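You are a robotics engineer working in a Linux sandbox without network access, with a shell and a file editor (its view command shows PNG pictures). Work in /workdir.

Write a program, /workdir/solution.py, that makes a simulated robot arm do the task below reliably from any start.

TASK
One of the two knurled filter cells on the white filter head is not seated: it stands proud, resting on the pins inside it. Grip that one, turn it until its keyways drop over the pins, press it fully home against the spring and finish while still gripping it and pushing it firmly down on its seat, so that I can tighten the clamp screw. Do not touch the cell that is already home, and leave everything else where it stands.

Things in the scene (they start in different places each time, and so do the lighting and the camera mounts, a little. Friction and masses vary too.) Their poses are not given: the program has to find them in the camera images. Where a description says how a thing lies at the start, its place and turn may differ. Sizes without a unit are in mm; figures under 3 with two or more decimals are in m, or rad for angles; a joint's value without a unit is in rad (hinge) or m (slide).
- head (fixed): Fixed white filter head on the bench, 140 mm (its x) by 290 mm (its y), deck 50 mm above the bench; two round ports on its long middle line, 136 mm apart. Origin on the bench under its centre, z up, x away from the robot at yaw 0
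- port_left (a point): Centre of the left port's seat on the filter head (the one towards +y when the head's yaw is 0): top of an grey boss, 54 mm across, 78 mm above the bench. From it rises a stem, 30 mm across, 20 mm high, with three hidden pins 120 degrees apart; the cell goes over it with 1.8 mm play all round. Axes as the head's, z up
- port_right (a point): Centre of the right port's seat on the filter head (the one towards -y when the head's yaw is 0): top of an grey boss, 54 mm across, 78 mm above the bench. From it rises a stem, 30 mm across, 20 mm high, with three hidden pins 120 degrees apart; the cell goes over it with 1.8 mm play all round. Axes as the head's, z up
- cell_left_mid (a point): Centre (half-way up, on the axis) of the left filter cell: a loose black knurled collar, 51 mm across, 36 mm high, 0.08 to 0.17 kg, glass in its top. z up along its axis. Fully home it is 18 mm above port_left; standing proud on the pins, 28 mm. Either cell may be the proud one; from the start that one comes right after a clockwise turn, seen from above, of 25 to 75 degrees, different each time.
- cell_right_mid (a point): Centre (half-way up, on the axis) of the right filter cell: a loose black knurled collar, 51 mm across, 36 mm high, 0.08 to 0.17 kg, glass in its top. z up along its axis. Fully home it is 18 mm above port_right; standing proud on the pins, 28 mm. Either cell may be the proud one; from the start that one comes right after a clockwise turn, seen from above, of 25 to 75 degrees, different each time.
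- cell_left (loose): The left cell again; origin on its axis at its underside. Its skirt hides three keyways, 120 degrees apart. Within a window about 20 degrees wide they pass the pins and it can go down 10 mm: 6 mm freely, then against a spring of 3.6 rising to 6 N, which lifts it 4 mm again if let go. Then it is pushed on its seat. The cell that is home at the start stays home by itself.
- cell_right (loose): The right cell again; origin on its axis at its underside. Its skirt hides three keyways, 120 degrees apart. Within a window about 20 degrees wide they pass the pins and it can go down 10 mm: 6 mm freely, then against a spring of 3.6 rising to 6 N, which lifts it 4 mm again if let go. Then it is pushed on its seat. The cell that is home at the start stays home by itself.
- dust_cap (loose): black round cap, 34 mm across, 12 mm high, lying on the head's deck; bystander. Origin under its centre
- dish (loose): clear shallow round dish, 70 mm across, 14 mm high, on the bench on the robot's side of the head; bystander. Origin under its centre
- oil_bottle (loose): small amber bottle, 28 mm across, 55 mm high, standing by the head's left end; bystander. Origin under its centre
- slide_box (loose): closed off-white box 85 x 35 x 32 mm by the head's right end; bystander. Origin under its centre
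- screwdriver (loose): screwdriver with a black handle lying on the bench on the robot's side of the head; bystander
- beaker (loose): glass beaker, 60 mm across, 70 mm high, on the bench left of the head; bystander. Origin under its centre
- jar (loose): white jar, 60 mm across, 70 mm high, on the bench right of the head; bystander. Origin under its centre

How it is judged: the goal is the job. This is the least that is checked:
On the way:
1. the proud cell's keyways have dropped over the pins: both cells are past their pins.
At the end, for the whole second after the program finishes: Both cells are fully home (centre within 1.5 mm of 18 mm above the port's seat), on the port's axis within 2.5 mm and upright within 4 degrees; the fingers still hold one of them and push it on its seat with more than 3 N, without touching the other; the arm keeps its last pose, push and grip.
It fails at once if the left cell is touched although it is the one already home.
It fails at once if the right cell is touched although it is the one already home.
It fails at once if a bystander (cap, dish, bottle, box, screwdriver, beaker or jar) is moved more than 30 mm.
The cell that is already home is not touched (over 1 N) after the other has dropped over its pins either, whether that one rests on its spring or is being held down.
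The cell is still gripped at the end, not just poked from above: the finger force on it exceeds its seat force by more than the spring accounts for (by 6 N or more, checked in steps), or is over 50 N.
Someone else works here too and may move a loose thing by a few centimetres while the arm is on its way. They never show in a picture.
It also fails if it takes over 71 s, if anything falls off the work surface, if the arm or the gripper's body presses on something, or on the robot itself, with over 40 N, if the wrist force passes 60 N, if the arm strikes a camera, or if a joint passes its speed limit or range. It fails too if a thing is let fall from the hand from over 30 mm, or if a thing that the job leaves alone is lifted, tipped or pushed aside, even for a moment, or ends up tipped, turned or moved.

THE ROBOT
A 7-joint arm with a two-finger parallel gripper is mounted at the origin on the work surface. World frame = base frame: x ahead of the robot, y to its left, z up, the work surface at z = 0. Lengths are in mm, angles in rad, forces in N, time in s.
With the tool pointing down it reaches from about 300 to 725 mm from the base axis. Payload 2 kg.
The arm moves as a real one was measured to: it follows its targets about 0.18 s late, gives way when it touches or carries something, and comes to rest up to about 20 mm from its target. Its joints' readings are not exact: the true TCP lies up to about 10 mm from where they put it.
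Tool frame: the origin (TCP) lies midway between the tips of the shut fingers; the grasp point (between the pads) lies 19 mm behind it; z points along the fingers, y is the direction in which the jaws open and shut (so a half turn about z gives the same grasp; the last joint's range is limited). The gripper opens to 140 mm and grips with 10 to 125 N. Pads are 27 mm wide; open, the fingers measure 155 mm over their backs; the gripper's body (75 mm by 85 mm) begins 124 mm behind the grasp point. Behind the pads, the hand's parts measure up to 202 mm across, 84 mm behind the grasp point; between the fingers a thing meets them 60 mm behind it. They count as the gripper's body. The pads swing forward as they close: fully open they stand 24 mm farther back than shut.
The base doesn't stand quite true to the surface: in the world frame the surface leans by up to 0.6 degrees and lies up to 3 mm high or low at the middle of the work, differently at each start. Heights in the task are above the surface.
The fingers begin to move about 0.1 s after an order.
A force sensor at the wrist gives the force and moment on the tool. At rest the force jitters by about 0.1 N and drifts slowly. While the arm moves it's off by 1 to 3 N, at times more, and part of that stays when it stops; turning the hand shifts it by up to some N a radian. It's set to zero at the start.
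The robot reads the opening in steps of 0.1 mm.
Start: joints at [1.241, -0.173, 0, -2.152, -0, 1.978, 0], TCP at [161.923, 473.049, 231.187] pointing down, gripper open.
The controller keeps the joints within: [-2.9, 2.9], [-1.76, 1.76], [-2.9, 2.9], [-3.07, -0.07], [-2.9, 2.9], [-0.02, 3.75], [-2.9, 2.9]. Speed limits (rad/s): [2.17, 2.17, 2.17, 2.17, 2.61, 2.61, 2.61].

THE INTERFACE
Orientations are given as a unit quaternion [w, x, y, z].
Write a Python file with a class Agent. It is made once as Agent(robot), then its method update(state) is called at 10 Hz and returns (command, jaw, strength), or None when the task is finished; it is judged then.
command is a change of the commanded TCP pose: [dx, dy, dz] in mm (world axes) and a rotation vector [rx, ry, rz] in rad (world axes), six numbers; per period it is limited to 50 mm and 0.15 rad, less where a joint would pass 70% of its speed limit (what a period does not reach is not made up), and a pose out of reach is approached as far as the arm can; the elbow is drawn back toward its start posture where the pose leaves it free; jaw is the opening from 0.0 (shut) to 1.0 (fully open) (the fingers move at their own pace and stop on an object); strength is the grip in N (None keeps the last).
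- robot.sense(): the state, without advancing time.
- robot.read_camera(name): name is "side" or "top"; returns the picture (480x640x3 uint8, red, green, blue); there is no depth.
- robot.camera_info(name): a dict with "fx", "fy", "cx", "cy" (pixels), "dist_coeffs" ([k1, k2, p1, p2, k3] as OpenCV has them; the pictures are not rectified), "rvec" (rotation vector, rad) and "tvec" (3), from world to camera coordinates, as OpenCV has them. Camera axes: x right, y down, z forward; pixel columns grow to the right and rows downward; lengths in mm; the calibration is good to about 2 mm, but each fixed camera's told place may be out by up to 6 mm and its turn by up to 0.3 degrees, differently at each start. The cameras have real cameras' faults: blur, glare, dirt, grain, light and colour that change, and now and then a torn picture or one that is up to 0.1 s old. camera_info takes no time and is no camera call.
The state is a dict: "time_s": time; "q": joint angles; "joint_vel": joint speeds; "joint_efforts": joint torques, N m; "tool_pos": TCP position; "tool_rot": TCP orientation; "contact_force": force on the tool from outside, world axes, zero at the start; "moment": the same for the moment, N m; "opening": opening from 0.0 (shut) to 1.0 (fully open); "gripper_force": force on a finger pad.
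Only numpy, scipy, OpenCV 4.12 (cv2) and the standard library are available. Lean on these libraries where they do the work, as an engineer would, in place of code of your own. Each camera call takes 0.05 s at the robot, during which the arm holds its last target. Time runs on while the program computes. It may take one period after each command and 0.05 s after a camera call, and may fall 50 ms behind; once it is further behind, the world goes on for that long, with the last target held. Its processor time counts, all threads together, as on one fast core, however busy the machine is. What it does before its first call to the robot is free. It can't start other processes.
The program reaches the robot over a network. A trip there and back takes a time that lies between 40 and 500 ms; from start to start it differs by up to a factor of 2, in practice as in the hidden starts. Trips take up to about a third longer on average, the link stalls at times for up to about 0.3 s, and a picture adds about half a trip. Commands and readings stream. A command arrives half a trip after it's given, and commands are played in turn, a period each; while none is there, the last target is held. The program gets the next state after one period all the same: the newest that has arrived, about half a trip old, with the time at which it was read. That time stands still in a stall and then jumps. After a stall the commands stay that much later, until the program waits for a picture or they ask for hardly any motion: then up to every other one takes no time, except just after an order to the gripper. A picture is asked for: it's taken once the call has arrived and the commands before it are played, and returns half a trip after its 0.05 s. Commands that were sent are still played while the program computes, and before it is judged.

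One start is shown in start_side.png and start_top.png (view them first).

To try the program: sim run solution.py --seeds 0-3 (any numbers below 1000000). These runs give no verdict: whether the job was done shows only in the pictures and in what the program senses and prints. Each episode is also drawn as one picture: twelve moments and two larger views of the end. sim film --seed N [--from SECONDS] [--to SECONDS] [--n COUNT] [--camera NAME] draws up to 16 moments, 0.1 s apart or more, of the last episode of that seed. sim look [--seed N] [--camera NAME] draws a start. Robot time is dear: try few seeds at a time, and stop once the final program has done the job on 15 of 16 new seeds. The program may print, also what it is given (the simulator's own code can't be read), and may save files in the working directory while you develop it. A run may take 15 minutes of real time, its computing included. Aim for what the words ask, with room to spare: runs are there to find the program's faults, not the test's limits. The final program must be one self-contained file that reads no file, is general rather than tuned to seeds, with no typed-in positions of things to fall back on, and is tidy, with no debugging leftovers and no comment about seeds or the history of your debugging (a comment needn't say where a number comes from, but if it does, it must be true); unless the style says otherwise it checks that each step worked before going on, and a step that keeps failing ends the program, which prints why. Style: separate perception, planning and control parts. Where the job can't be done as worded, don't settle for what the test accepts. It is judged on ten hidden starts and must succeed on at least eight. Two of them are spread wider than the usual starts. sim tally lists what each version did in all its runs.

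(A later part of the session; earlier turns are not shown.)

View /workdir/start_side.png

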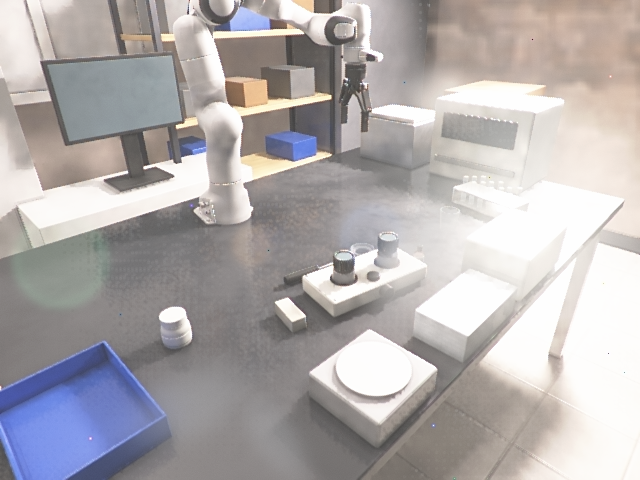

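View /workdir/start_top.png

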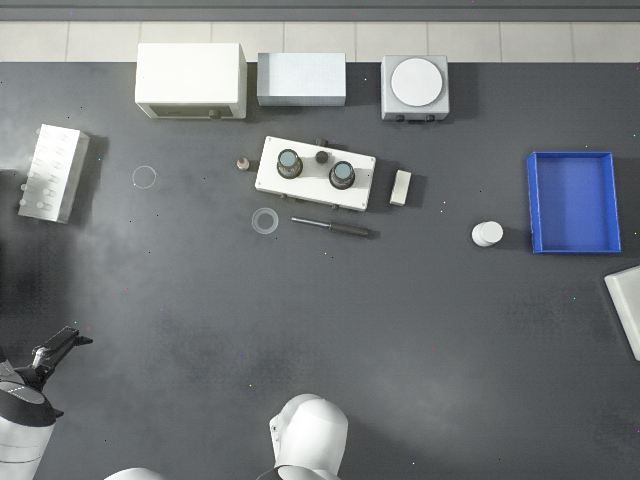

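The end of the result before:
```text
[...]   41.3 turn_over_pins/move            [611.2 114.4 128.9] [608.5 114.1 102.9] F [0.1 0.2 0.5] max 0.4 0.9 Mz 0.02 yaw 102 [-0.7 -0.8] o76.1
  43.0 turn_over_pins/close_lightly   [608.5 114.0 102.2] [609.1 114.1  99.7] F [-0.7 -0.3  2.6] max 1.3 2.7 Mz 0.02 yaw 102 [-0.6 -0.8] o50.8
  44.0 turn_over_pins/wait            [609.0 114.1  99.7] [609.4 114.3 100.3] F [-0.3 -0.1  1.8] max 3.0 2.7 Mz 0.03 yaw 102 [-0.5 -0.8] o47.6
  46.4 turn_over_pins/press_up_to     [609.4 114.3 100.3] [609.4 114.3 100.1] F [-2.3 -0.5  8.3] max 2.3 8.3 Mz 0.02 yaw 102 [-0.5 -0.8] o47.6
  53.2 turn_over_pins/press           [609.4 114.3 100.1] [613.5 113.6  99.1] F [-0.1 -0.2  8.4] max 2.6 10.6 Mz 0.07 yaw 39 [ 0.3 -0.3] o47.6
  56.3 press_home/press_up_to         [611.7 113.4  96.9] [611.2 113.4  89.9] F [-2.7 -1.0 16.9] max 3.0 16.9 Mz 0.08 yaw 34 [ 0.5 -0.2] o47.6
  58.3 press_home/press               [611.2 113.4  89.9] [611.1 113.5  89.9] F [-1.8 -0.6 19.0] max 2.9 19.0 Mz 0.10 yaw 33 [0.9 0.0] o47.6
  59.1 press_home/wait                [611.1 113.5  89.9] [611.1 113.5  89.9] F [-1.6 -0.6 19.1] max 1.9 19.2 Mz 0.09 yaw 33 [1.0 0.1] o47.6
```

```bash
cd /workdir; sed -n '/^# -* planning/,$p' solution.py; python3 -m pyflakes solution.py 2>&1|head -5; awk 'length>115' solution.py
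```

```bash
cd /workdir; sim run solution.py --seeds 2000-2007 | grep -v drawn
```

```text
# ------------------------------------------------------------------ planning

SEARCH_OPENING = 120.0      # clears the cell with the hand 30 mm off its axis
GRIP_OPENING = 76.0         # clears it once the axis is known
RIM_OPENING = 40.0          # puts the fingertips over the collar's rim, outside the glass
GRIP_DEPTH = 25.0           # of the TCP below the rim, which keeps the fingertips off the boss
LIGHT_GRIP, FIRM_GRIP = 10.0, 70.0
TURNING_PUSH, SEATING_PUSH = 10.0, 20.0
TURN_RATE = 0.18            # slow enough to stop inside the keyways' window despite the delay
DROP = 3.0                  # sinking this far shows that the keyways have found the pins
MAX_TURN = np.radians(130)  # the keyways repeat every 120 degrees


@dataclass
class Plan:
    """The hand's way to the cell. Cameras and joint readings are too rough to grip by, so
    two light grips, square to each other, find the axis and a touch finds the rim."""
    axis: np.ndarray        # x, y of the cell
    rim_z: float            # height of its top
    turning_yaw: float      # leaves the last joint room for the clockwise turn
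    centring_yaws: list     # of the two light grips, in order

    def above(self, clearance):
        return np.array([*self.axis, self.rim_z + clearance])

    def grip(self):
        return self.above(-GRIP_DEPTH)

    def centre_between(self, xy, jaws):
        """Correct the axis from a grip, which only tells its place along the jaws."""
        self.axis = self.axis + jaws * (jaws @ (xy - self.axis))


def make_plan(scene):
    bearing = np.arctan2(scene.port[1], scene.port[0])
    return Plan(axis=scene.port, rim_z=SEAT_Z + TRAVEL + CELL_HEIGHT,
                turning_yaw=bearing + np.pi / 2, centring_yaws=[bearing + np.pi / 2, bearing])


# ------------------------------------------------------------------- control

def periods(seconds):
    return range(round(seconds / PERIOD))


class Arm:
    """Motion skills. Each is a generator that yields one robot command per period."""

    def __init__(self):
        self.state = None
        self.fresh = False      # feedback acts only on a state newer than the one before
        self.jaw = MAX_OPENING
        self.strength = LIGHT_GRIP
        self.wrenches = deque(maxlen=3)
        self.wrench_zero = np.zeros(6)

    def observe(self, state):
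        self.fresh = self.state is None or state["time_s"] > self.state["time_s"]
        self.state = state
        self.wrenches.append(np.concatenate([state["contact_force"], state["moment"]]))

    def tare(self):
        self.wrench_zero = np.mean(self.wrenches, axis=0)

    @property
    def position(self):
        return np.array(self.state["tool_pos"], float)

    @property
    def axes(self):
        return Rotation.from_quat(self.state["tool_rot"], scalar_first=True).as_matrix()

    @property
    def yaw(self):
        return np.arctan2(self.axes[1, 0], self.axes[0, 0])

    @property
    def opening(self):
        return self.state["opening"] * MAX_OPENING

    @property
    def force(self):
        return (self.wrenches[-1] - self.wrench_zero)[:3]

    @property
    def twist(self):
        return (self.wrenches[-1] - self.wrench_zero)[5]

    @property
    def holds_cell(self):
        return (abs(self.opening - CELL_DIAMETER) < 8
                and self.state["gripper_force"] > 0.7 * self.strength)

    def command(self, velocity=(0.0, 0.0, 0.0), yaw_rate=0.0):
        return np.array([*velocity, 0.0, 0.0, yaw_rate]) * PERIOD, self.jaw / MAX_OPENING, self.strength

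    def holding_velocity(self, goal):
        """Works off the position error that joint friction leaves."""
        return np.clip(1.5 * (goal - self.position), -10, 10) * self.fresh

    def yielding_velocity(self):
        """Relieves the sideways force on the fingers."""
        force = self.force * [1, 1, 0]
        size = np.linalg.norm(force)
        return force / max(size, 1e-6) * np.clip(1.2 * (size - 0.8), 0, 8) * self.fresh

    def pressing_velocity(self, push):
        """Brings the downward push to the given force, with none sideways."""
        return self.yielding_velocity() - [0, 0, np.clip(push - self.force[2], -8, 9) * self.fresh]

    def wait(self, seconds):
        for _ in periods(seconds):
            yield self.command()

    def set_jaw(self, opening):
        self.jaw = opening
        for _ in periods(2.5):
            if abs(self.opening - opening) < 2:
                return
            yield self.command()
        raise StepFailed(f"the fingers stopped at {self.opening:.0f} mm instead of {opening:.0f} mm")

    def glide(self, goal, yaw, speed):
        """Move smoothly by the distance to the goal; give up on meeting anything."""
        shift, turn = goal - self.position, yaw - self.yaw
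        seconds = max(np.linalg.norm(shift) / speed, abs(turn) / 0.9, 0.4)
        phase = np.linspace(0, np.pi, int(np.ceil(seconds / PERIOD)) + 1)
        force_limit = np.linalg.norm(self.force) + 10
        for rate in np.diff(-np.cos(phase) / 2) / PERIOD:
            if np.linalg.norm(self.force) > force_limit:
                raise StepFailed("the hand met something on its way")
            yield self.command(shift * rate, turn * rate)
        yield from self.wait(0.6)

    def move(self, goal, yaw, speed, tolerance):
        """Glide to the goal, then close in on it."""
        yield from self.glide(goal, yaw, speed)
        for _ in periods(2.5):
            if np.abs(goal - self.position).max() < tolerance:
                return
            if np.linalg.norm(self.force) > 10:
                raise StepFailed("the hand met something on its way")
            yield self.command(self.holding_velocity(goal))
        if np.abs(goal - self.position).max() > tolerance + 5:
            raise StepFailed("the hand did not get to its goal")

    def close_lightly(self, place):
        """Close slowly on the cell, giving way along the jaws and staying put otherwise."""
        self.tare()
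        self.strength = LIGHT_GRIP
        held = 0
        for _ in periods(6.0):
            self.jaw = max(self.jaw - 25 * PERIOD, CELL_DIAMETER - 20)
            along = np.outer(self.axes[:, 1], self.axes[:, 1])
            velocity = along @ self.yielding_velocity()
            if np.linalg.norm(self.force) < 1.5:
                velocity += (np.eye(3) - along) @ self.holding_velocity(place)
            held = held + 1 if self.holds_cell else 0
            if held >= 5:
                return
            if self.opening < CELL_DIAMETER - 12:
                break
            yield self.command(velocity)
        raise StepFailed(f"the fingers closed to {self.opening:.0f} mm without finding the cell")

    def touch_down(self, xy, lowest):
        """Sink slowly until the fingertips meet something; returns the TCP's height there."""
        self.tare()
        for _ in periods(8.0):
            if self.force[2] > 3.5:
                return self.position[2]
            if self.position[2] < lowest:
                break
            vx, vy, _ = self.holding_velocity(np.array([*xy, lowest]))
            yield self.command((vx, vy, -11.0))
        raise StepFailed("the fingertips did not meet the cell's rim")

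    def ease_off(self):
        """Rise until the hand no longer leans on anything."""
        yield from self.wait(0.3)
        for _ in periods(2.5):
            yield self.command((0.0, 0.0, 20.0))
            if self.force[2] < 1.5:
                break
        yield from self.wait(0.3)

    def press(self, push, seconds, yaw_rate=0.0):
        """Push down on the held cell for a while."""
        for _ in periods(seconds):
            if not self.holds_cell:
                raise StepFailed("the grip on the cell was lost")
            yield self.command(self.pressing_velocity(push), yaw_rate)

    def press_up_to(self, push):
        """Push down on the held cell until the force is nearly reached."""
        for _ in periods(7.0):
            if self.force[2] > 0.85 * push:
                return
            yield from self.press(push, PERIOD)
        raise StepFailed(f"the push stayed at {self.force[2]:.0f} N instead of {push:.0f} N")


class Agent:
    """The job's sequence: every step checks its own result and is tried again if it fails."""

    def __init__(self, robot):
        self.robot = robot
        self.arm = Arm()
        self.plan = None
        self.proud_z = None     # TCP height with the gripped cell resting on its pins
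        self.job = self.run()

    def update(self, state):
        self.arm.observe(state)
        try:
            if state["time_s"] > TIME_LIMIT - 2:
                raise StepFailed("out of time")
            return next(self.job, None)
        except StepFailed as failure:
            print(f"Stopped: {failure}.")
            return None

    def run(self):
        scene = self.look()
        print(f"The {'left' if scene.side == LEFT else 'right'} cell is proud by {scene.lift:.1f} mm.")
        self.plan = make_plan(scene)
        yield from self.attempt(self.find_axis, recover=self.swap_grips)
        yield from self.attempt(self.find_rim, recover=self.back_off)
        yield from self.attempt(self.turn_over_pins, recover=self.back_off)
        yield from self.attempt(self.press_home, recover=self.wiggle)

    def attempt(self, step, recover):
        try:
            yield from step()
        except StepFailed as failure:
            print(f"Trying again: {failure}.")
            yield from recover()
            yield from step()

    def look(self, rounds=4):
        """Find the proud cell, adding pictures while they leave it in doubt."""
        pictures = {"top": [], "side": []}
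        for rounds_left in reversed(range(rounds)):
            for name in 3 * list(pictures):
                pictures[name].append(self.robot.read_camera(name))
            try:
                return perceive(*(View(self.robot.camera_info(name), pictures[name]) for name in pictures))
            except StepFailed:
                if not rounds_left:
                    raise

    def travel(self):
        """How far the gripped cell has gone down from its rest on the pins."""
        return self.proud_z - self.arm.position[2]

    def find_axis(self):
        """Let two light grips draw the hand onto the cell's axis."""
        arm, plan = self.arm, self.plan
        arm.jaw = SEARCH_OPENING
        yield from arm.glide(plan.above(40), plan.centring_yaws[0], speed=200)
        for yaw in plan.centring_yaws:
            yield from arm.move(plan.grip(), yaw, speed=45, tolerance=3.5)
            yield from arm.close_lightly(plan.grip())
            plan.centre_between(arm.position[:2], jaws=arm.axes[:2, 1])
            yield from arm.set_jaw(SEARCH_OPENING)

    def find_rim(self):
        """Measure the cell's height by touching its rim with both fingertips."""
        arm, plan = self.arm, self.plan
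        yield from arm.move(plan.above(24), plan.turning_yaw, speed=45, tolerance=4)
        yield from arm.set_jaw(RIM_OPENING)
        plan.rim_z = yield from arm.touch_down(plan.axis, lowest=plan.rim_z - 22)
        yield from arm.ease_off()

    def turn_over_pins(self):
        """Grip the cell, lean on it and turn it clockwise until it drops."""
        arm, plan = self.arm, self.plan
        yield from arm.set_jaw(GRIP_OPENING)
        yield from arm.move(plan.grip(), plan.turning_yaw, speed=40, tolerance=2.5)
        yield from arm.close_lightly(plan.grip())
        arm.strength = FIRM_GRIP
        yield from arm.wait(1.0)
        self.proud_z = arm.position[2]
        yield from arm.press_up_to(TURNING_PUSH)
        if self.travel() < DROP:
            self.proud_z = arm.position[2]      # the push has taken up the grip's slack
        for _ in periods(MAX_TURN / TURN_RATE):
            if self.travel() >= DROP:
                return
            if abs(arm.twist) > 1.0:
                raise StepFailed("the cell will not turn")
            yield from arm.press(TURNING_PUSH, PERIOD, -TURN_RATE)
        raise StepFailed("the keyways did not drop over the pins")

    def press_home(self):
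        """Press through the spring and check that the cell has gone all the way down."""
        arm = self.arm
        yield from arm.press_up_to(SEATING_PUSH)
        yield from arm.press(SEATING_PUSH, 2.0)
        yield from arm.wait(0.8)
        travel, push = self.travel(), arm.force[2]
        if not (TRAVEL - 1 < travel < TRAVEL + 3 and push > 0.7 * SEATING_PUSH and arm.holds_cell):
            raise StepFailed(f"the cell is not seen to be held home: down {travel:.1f} mm under {push:.0f} N")
        print(f"Seated: the cell went down {travel:.1f} mm and is held there with {push:.0f} N.")

    def back_off(self):
        """Let go and rise clear of the cell."""
        arm = self.arm
        yield from arm.ease_off()
        yield from arm.set_jaw(SEARCH_OPENING)
        yield from arm.glide(np.array([*arm.position[:2], self.plan.above(40)[2]]), arm.yaw, speed=60)

    def swap_grips(self):
        """A grip misses when the cell lies beside the pads, so begin with the other one."""
        self.plan.centre_between(self.arm.position[:2], jaws=self.arm.axes[:2, 1])
        self.plan.centring_yaws.reverse()
        yield from self.back_off()

    def wiggle(self):
        """Free a cell that sticks on its way down."""
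        for seconds, sense in ((0.5, 1), (1.0, -1), (0.5, 1)):
            yield from self.arm.press(SEATING_PUSH, seconds, sense * TURN_RATE)
```

```text
seed 2000: ran (48.05 s, 0.23 s of it while the program computed)
  peaks (forces smoothed over 0.04 s; joint_speed as a share of its limit): {'wrist_N': 19.96, 'joint_speed': 0.52}
  printed:
    The right cell is proud by 11.0 mm.
    Seated: the cell went down 10.1 mm and is held there with 20 N.
seed 2001: ran (54.93 s, 0.22 s of it while the program computed)
  peaks (forces smoothed over 0.04 s; joint_speed as a share of its limit): {'wrist_N': 19.25, 'joint_speed': 0.51}
  printed:
    The left cell is proud by 10.5 mm.
    Seated: the cell went down 10.3 mm and is held there with 19 N.
seed 2002: ran (48.78 s, 0.17 s of it while the program computed)
  peaks (forces smoothed over 0.04 s; joint_speed as a share of its limit): {'wrist_N': 19.65, 'joint_speed': 0.51}
  printed:
    The left cell is proud by 10.5 mm.
    Seated: the cell went down 10.0 mm and is held there with 20 N.
seed 2003: ran (51.0 s, 0.23 s of it while the program computed)
  peaks (forces smoothed over 0.04 s; joint_speed as a share of its limit): {'wrist_N': 19.88, 'joint_speed': 0.51}
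  printed:
    The right cell is proud by 8.0 mm.
    Seated: the cell went down 10.1 mm and is held there with 19 N.
seed 2004: ran (50.28 s, 0.17 s of it while the program computed)
  peaks (forces smoothed over 0.04 s; joint_speed as a share of its limit): {'wrist_N': 20.6, 'joint_speed': 0.52}
  printed:
    The left cell is proud by 10.5 mm.
    Seated: the cell went down 9.9 mm and is held there with 20 N.
seed 2005: ran (49.36 s, 0.19 s of it while the program computed)
  peaks (forces smoothed over 0.04 s; joint_speed as a share of its limit): {'wrist_N': 19.32, 'joint_speed': 0.52}
  printed:
    The right cell is proud by 8.5 mm.
    Seated: the cell went down 10.0 mm and is held there with 19 N.
seed 2006: ran (53.21 s, 0.17 s of it while the program computed)
  peaks (forces smoothed over 0.04 s; joint_speed as a share of its limit): {'wrist_N': 20.93, 'joint_speed': 0.51}
  printed:
    The right cell is proud by 10.5 mm.
    Seated: the cell went down 10.0 mm and is held there with 20 N.
seed 2007: ran (52.03 s, 0.21 s of it while the program computed)
  peaks (forces smoothed over 0.04 s; joint_speed as a share of its limit): {'wrist_N': 20.51, 'joint_speed': 0.51}
  printed:
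    The right cell is proud by 10.0 mm.
    Seated: the cell went down 9.9 mm and is held there with 20 N.
8 run
```

```bash
cd /workdir; sim run solution.py --seeds 2008-2015 | grep -v drawn; sim tally solution.py; python3 -c "
import cv2,glob,numpy as np
F=sorted(glob.glob('pics/film_*_20[01]?.png'),key=lambda f:f[-8:]);print(len(F))
L=[cv2.resize(cv2.imread(f)[840:1020,830:1070],None,fx=2,fy=2,interpolation=cv2.INTER_CUBIC) for f in F]
cv2.imwrite('z.png',np.vstack([np.hstack(L[i:i+4]) for i in range(0,16,4)]))"
```

View /workdir/z.png

```text
seed 2008: ran (51.38 s, 0.2 s of it while the program computed)
  peaks (forces smoothed over 0.04 s; joint_speed as a share of its limit): {'wrist_N': 19.36, 'joint_speed': 0.52}
  printed:
    The left cell is proud by 10.5 mm.
    Seated: the cell went down 10.1 mm and is held there with 19 N.
seed 2009: ran (50.68 s, 0.17 s of it while the program computed)
  peaks (forces smoothed over 0.04 s; joint_speed as a share of its limit): {'wrist_N': 20.9, 'joint_speed': 0.52}
  printed:
    The left cell is proud by 11.0 mm.
    Seated: the cell went down 9.9 mm and is held there with 20 N.
seed 2010: ran (50.57 s, 0.19 s of it while the program computed)
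  peaks (forces smoothed over 0.04 s; joint_speed as a share of its limit): {'wrist_N': 19.87, 'joint_speed': 0.51}
  printed:
    The right cell is proud by 9.0 mm.
    Seated: the cell went down 10.0 mm and is held there with 20 N.
seed 2011: ran (49.27 s, 0.18 s of it while the program computed)
  peaks (forces smoothed over 0.04 s; joint_speed as a share of its limit): {'wrist_N': 19.31, 'joint_speed': 0.52}
  printed:
    The right cell is proud by 9.5 mm.
    Seated: the cell went down 9.9 mm and is held there with 19 N.
seed 2012: ran (48.82 s, 0.23 s of it while the program computed)
  peaks (forces smoothed over 0.04 s; joint_speed as a share of its limit): {'wrist_N': 19.36, 'joint_speed': 0.52}
  printed:
    The left cell is proud by 8.5 mm.
    Seated: the cell went down 10.1 mm and is held there with 19 N.
seed 2013: ran (50.63 s, 0.23 s of it while the program computed)
  peaks (forces smoothed over 0.04 s; joint_speed as a share of its limit): {'wrist_N': 20.6, 'joint_speed': 0.52}
  printed:
    The left cell is proud by 9.0 mm.
    Seated: the cell went down 10.0 mm and is held there with 20 N.
seed 2014: ran (47.88 s, 0.17 s of it while the program computed)
  peaks (forces smoothed over 0.04 s; joint_speed as a share of its limit): {'wrist_N': 20.28, 'joint_speed': 0.52}
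  printed:
    The right cell is proud by 10.5 mm.
    Seated: the cell went down 9.8 mm and is held there with 20 N.
seed 2015: ran (49.91 s, 0.18 s of it while the program computed)
  peaks (forces smoothed over 0.04 s; joint_speed as a share of its limit): {'wrist_N': 19.61, 'joint_speed': 0.52}
  printed:
    The right cell is proud by 11.0 mm.
    Seated: the cell went down 10.0 mm and is held there with 19 N.
8 run
version 1, capture.py: 44 runs, on seeds 0-11,100-131; peak wrist force 0 N, highest fall 0 mm, largest shift of a thing to be left alone 0 mm
version 2, armtest.py: 1 runs, on seeds 1; peak wrist force 21 N, highest fall 0 mm, largest shift of a thing to be left alone 0 mm
version 3, dev.py: 1 runs, on seeds 1; peak wrist force 20 N, highest fall 0 mm, largest shift of a thing to be left alone 0 mm
version 4, dev.py: 4 runs, on seeds 0-3; peak wrist force 22 N, highest fall 0 mm, largest shift of a thing to be left alone 0 mm
version 5, dev.py: 4 runs, on seeds 104-107; peak wrist force 20 N, highest fall 0 mm, largest shift of a thing to be left alone 0 mm
version 6, dev_off.py: 2 runs, on seeds 0-1; peak wrist force 22 N, highest fall 0 mm, largest shift of a thing to be left alone 0 mm
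version 7, dev_fail.py: 1 runs, on seeds 105; peak wrist force 20 N, highest fall 0 mm, largest shift of a thing to be left alone 0 mm
version 8, dev_off.py: 1 runs, on seeds 1; peak wrist force 19 N, highest fall 0 mm, largest shift of a thing to be left alone 0 mm
version 9, solution.py as it stands: 16 runs, on seeds 2000-2015; peak wrist force 21 N, highest fall 0 mm, largest shift of a thing to be left alone 0 mm
16
```

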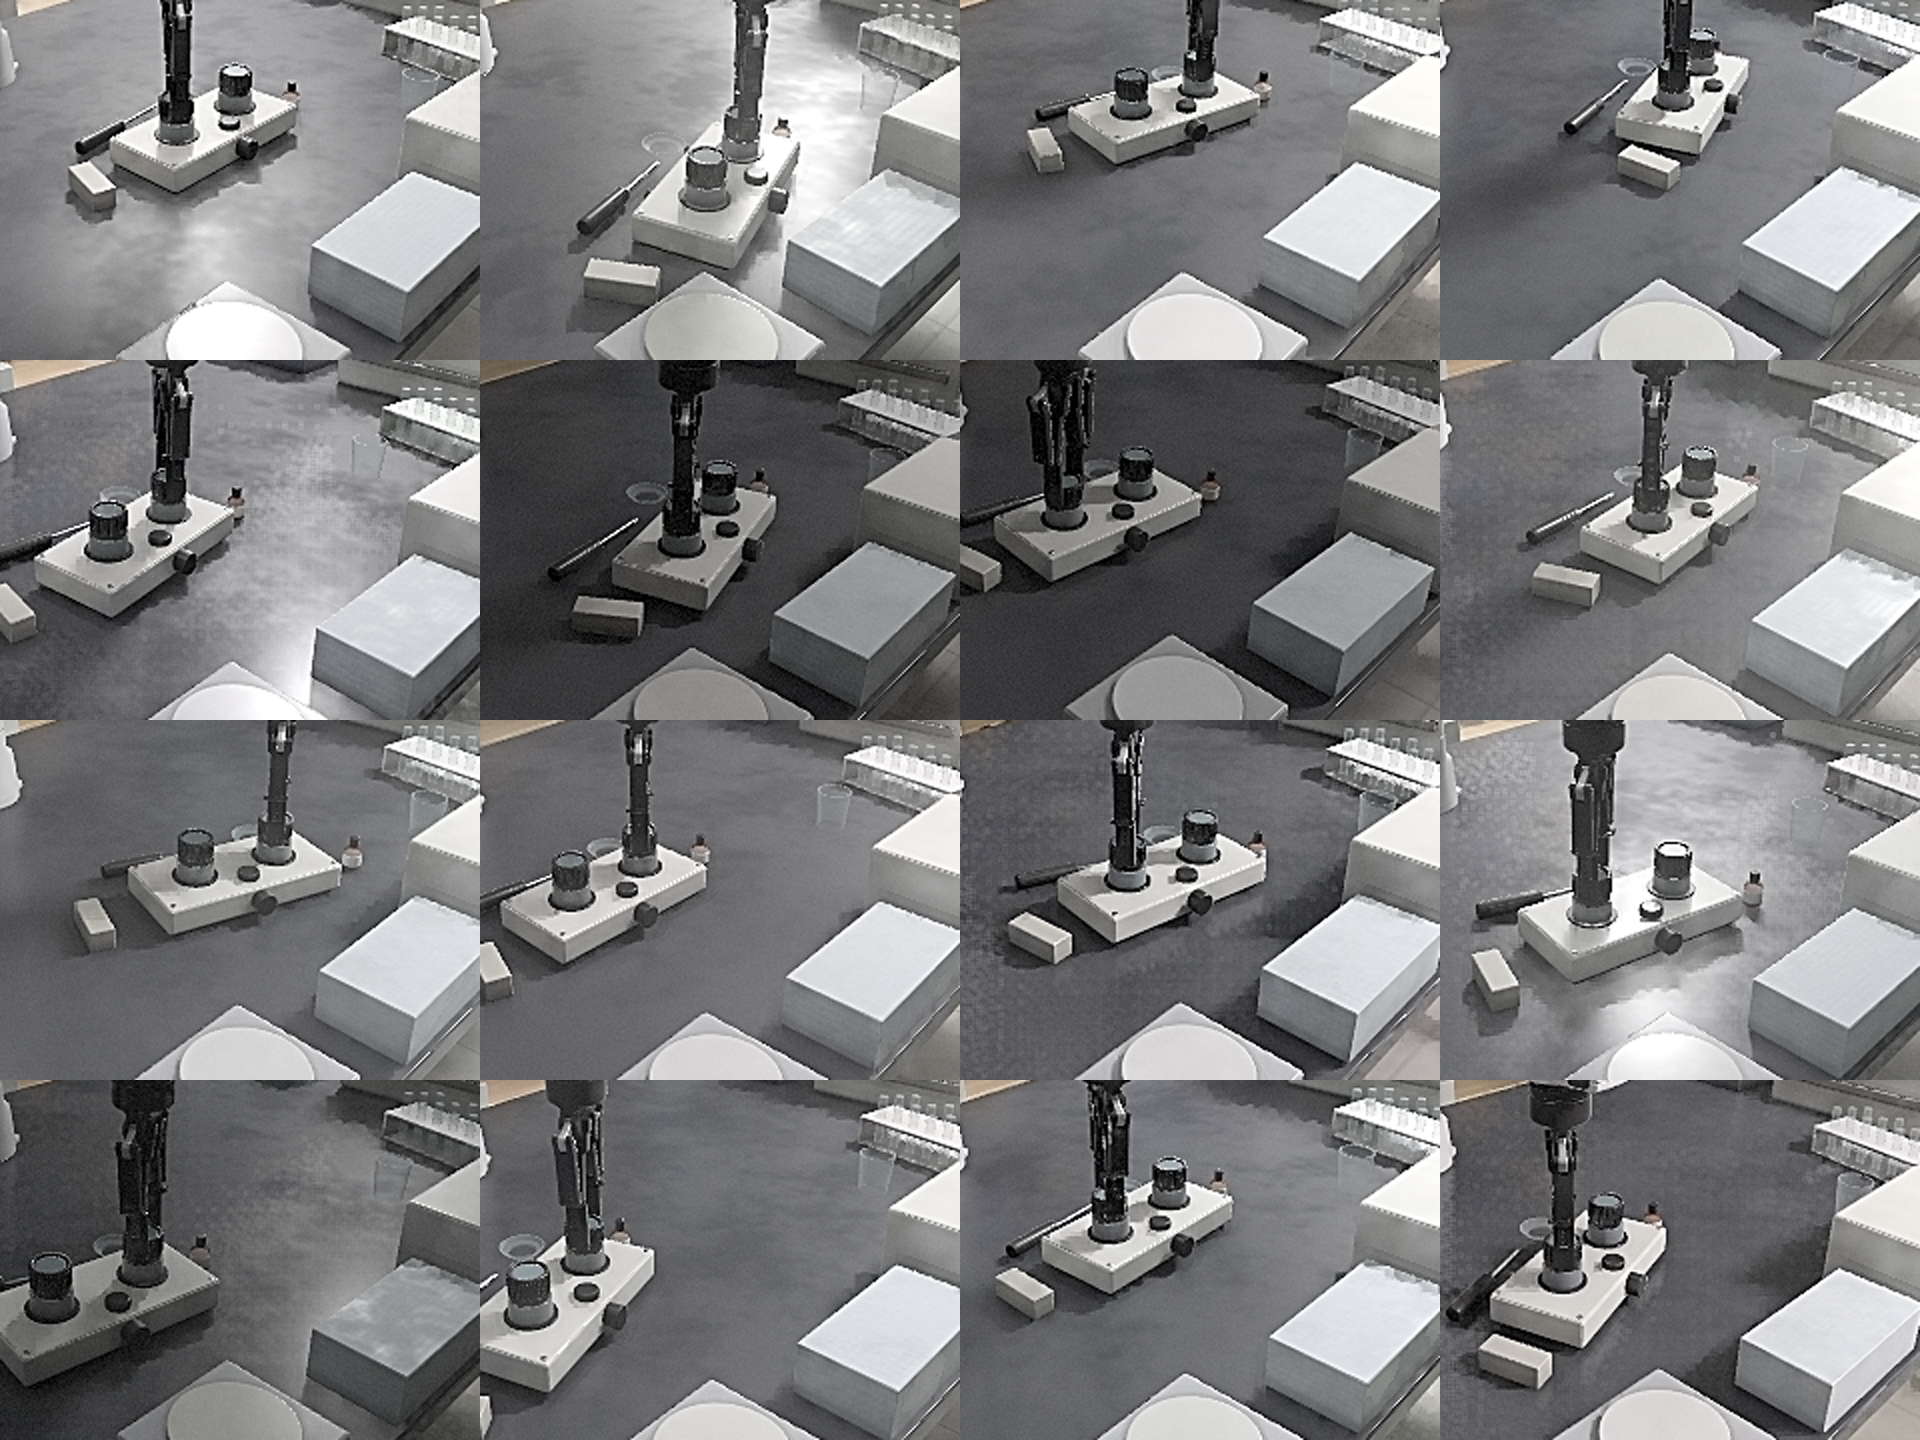

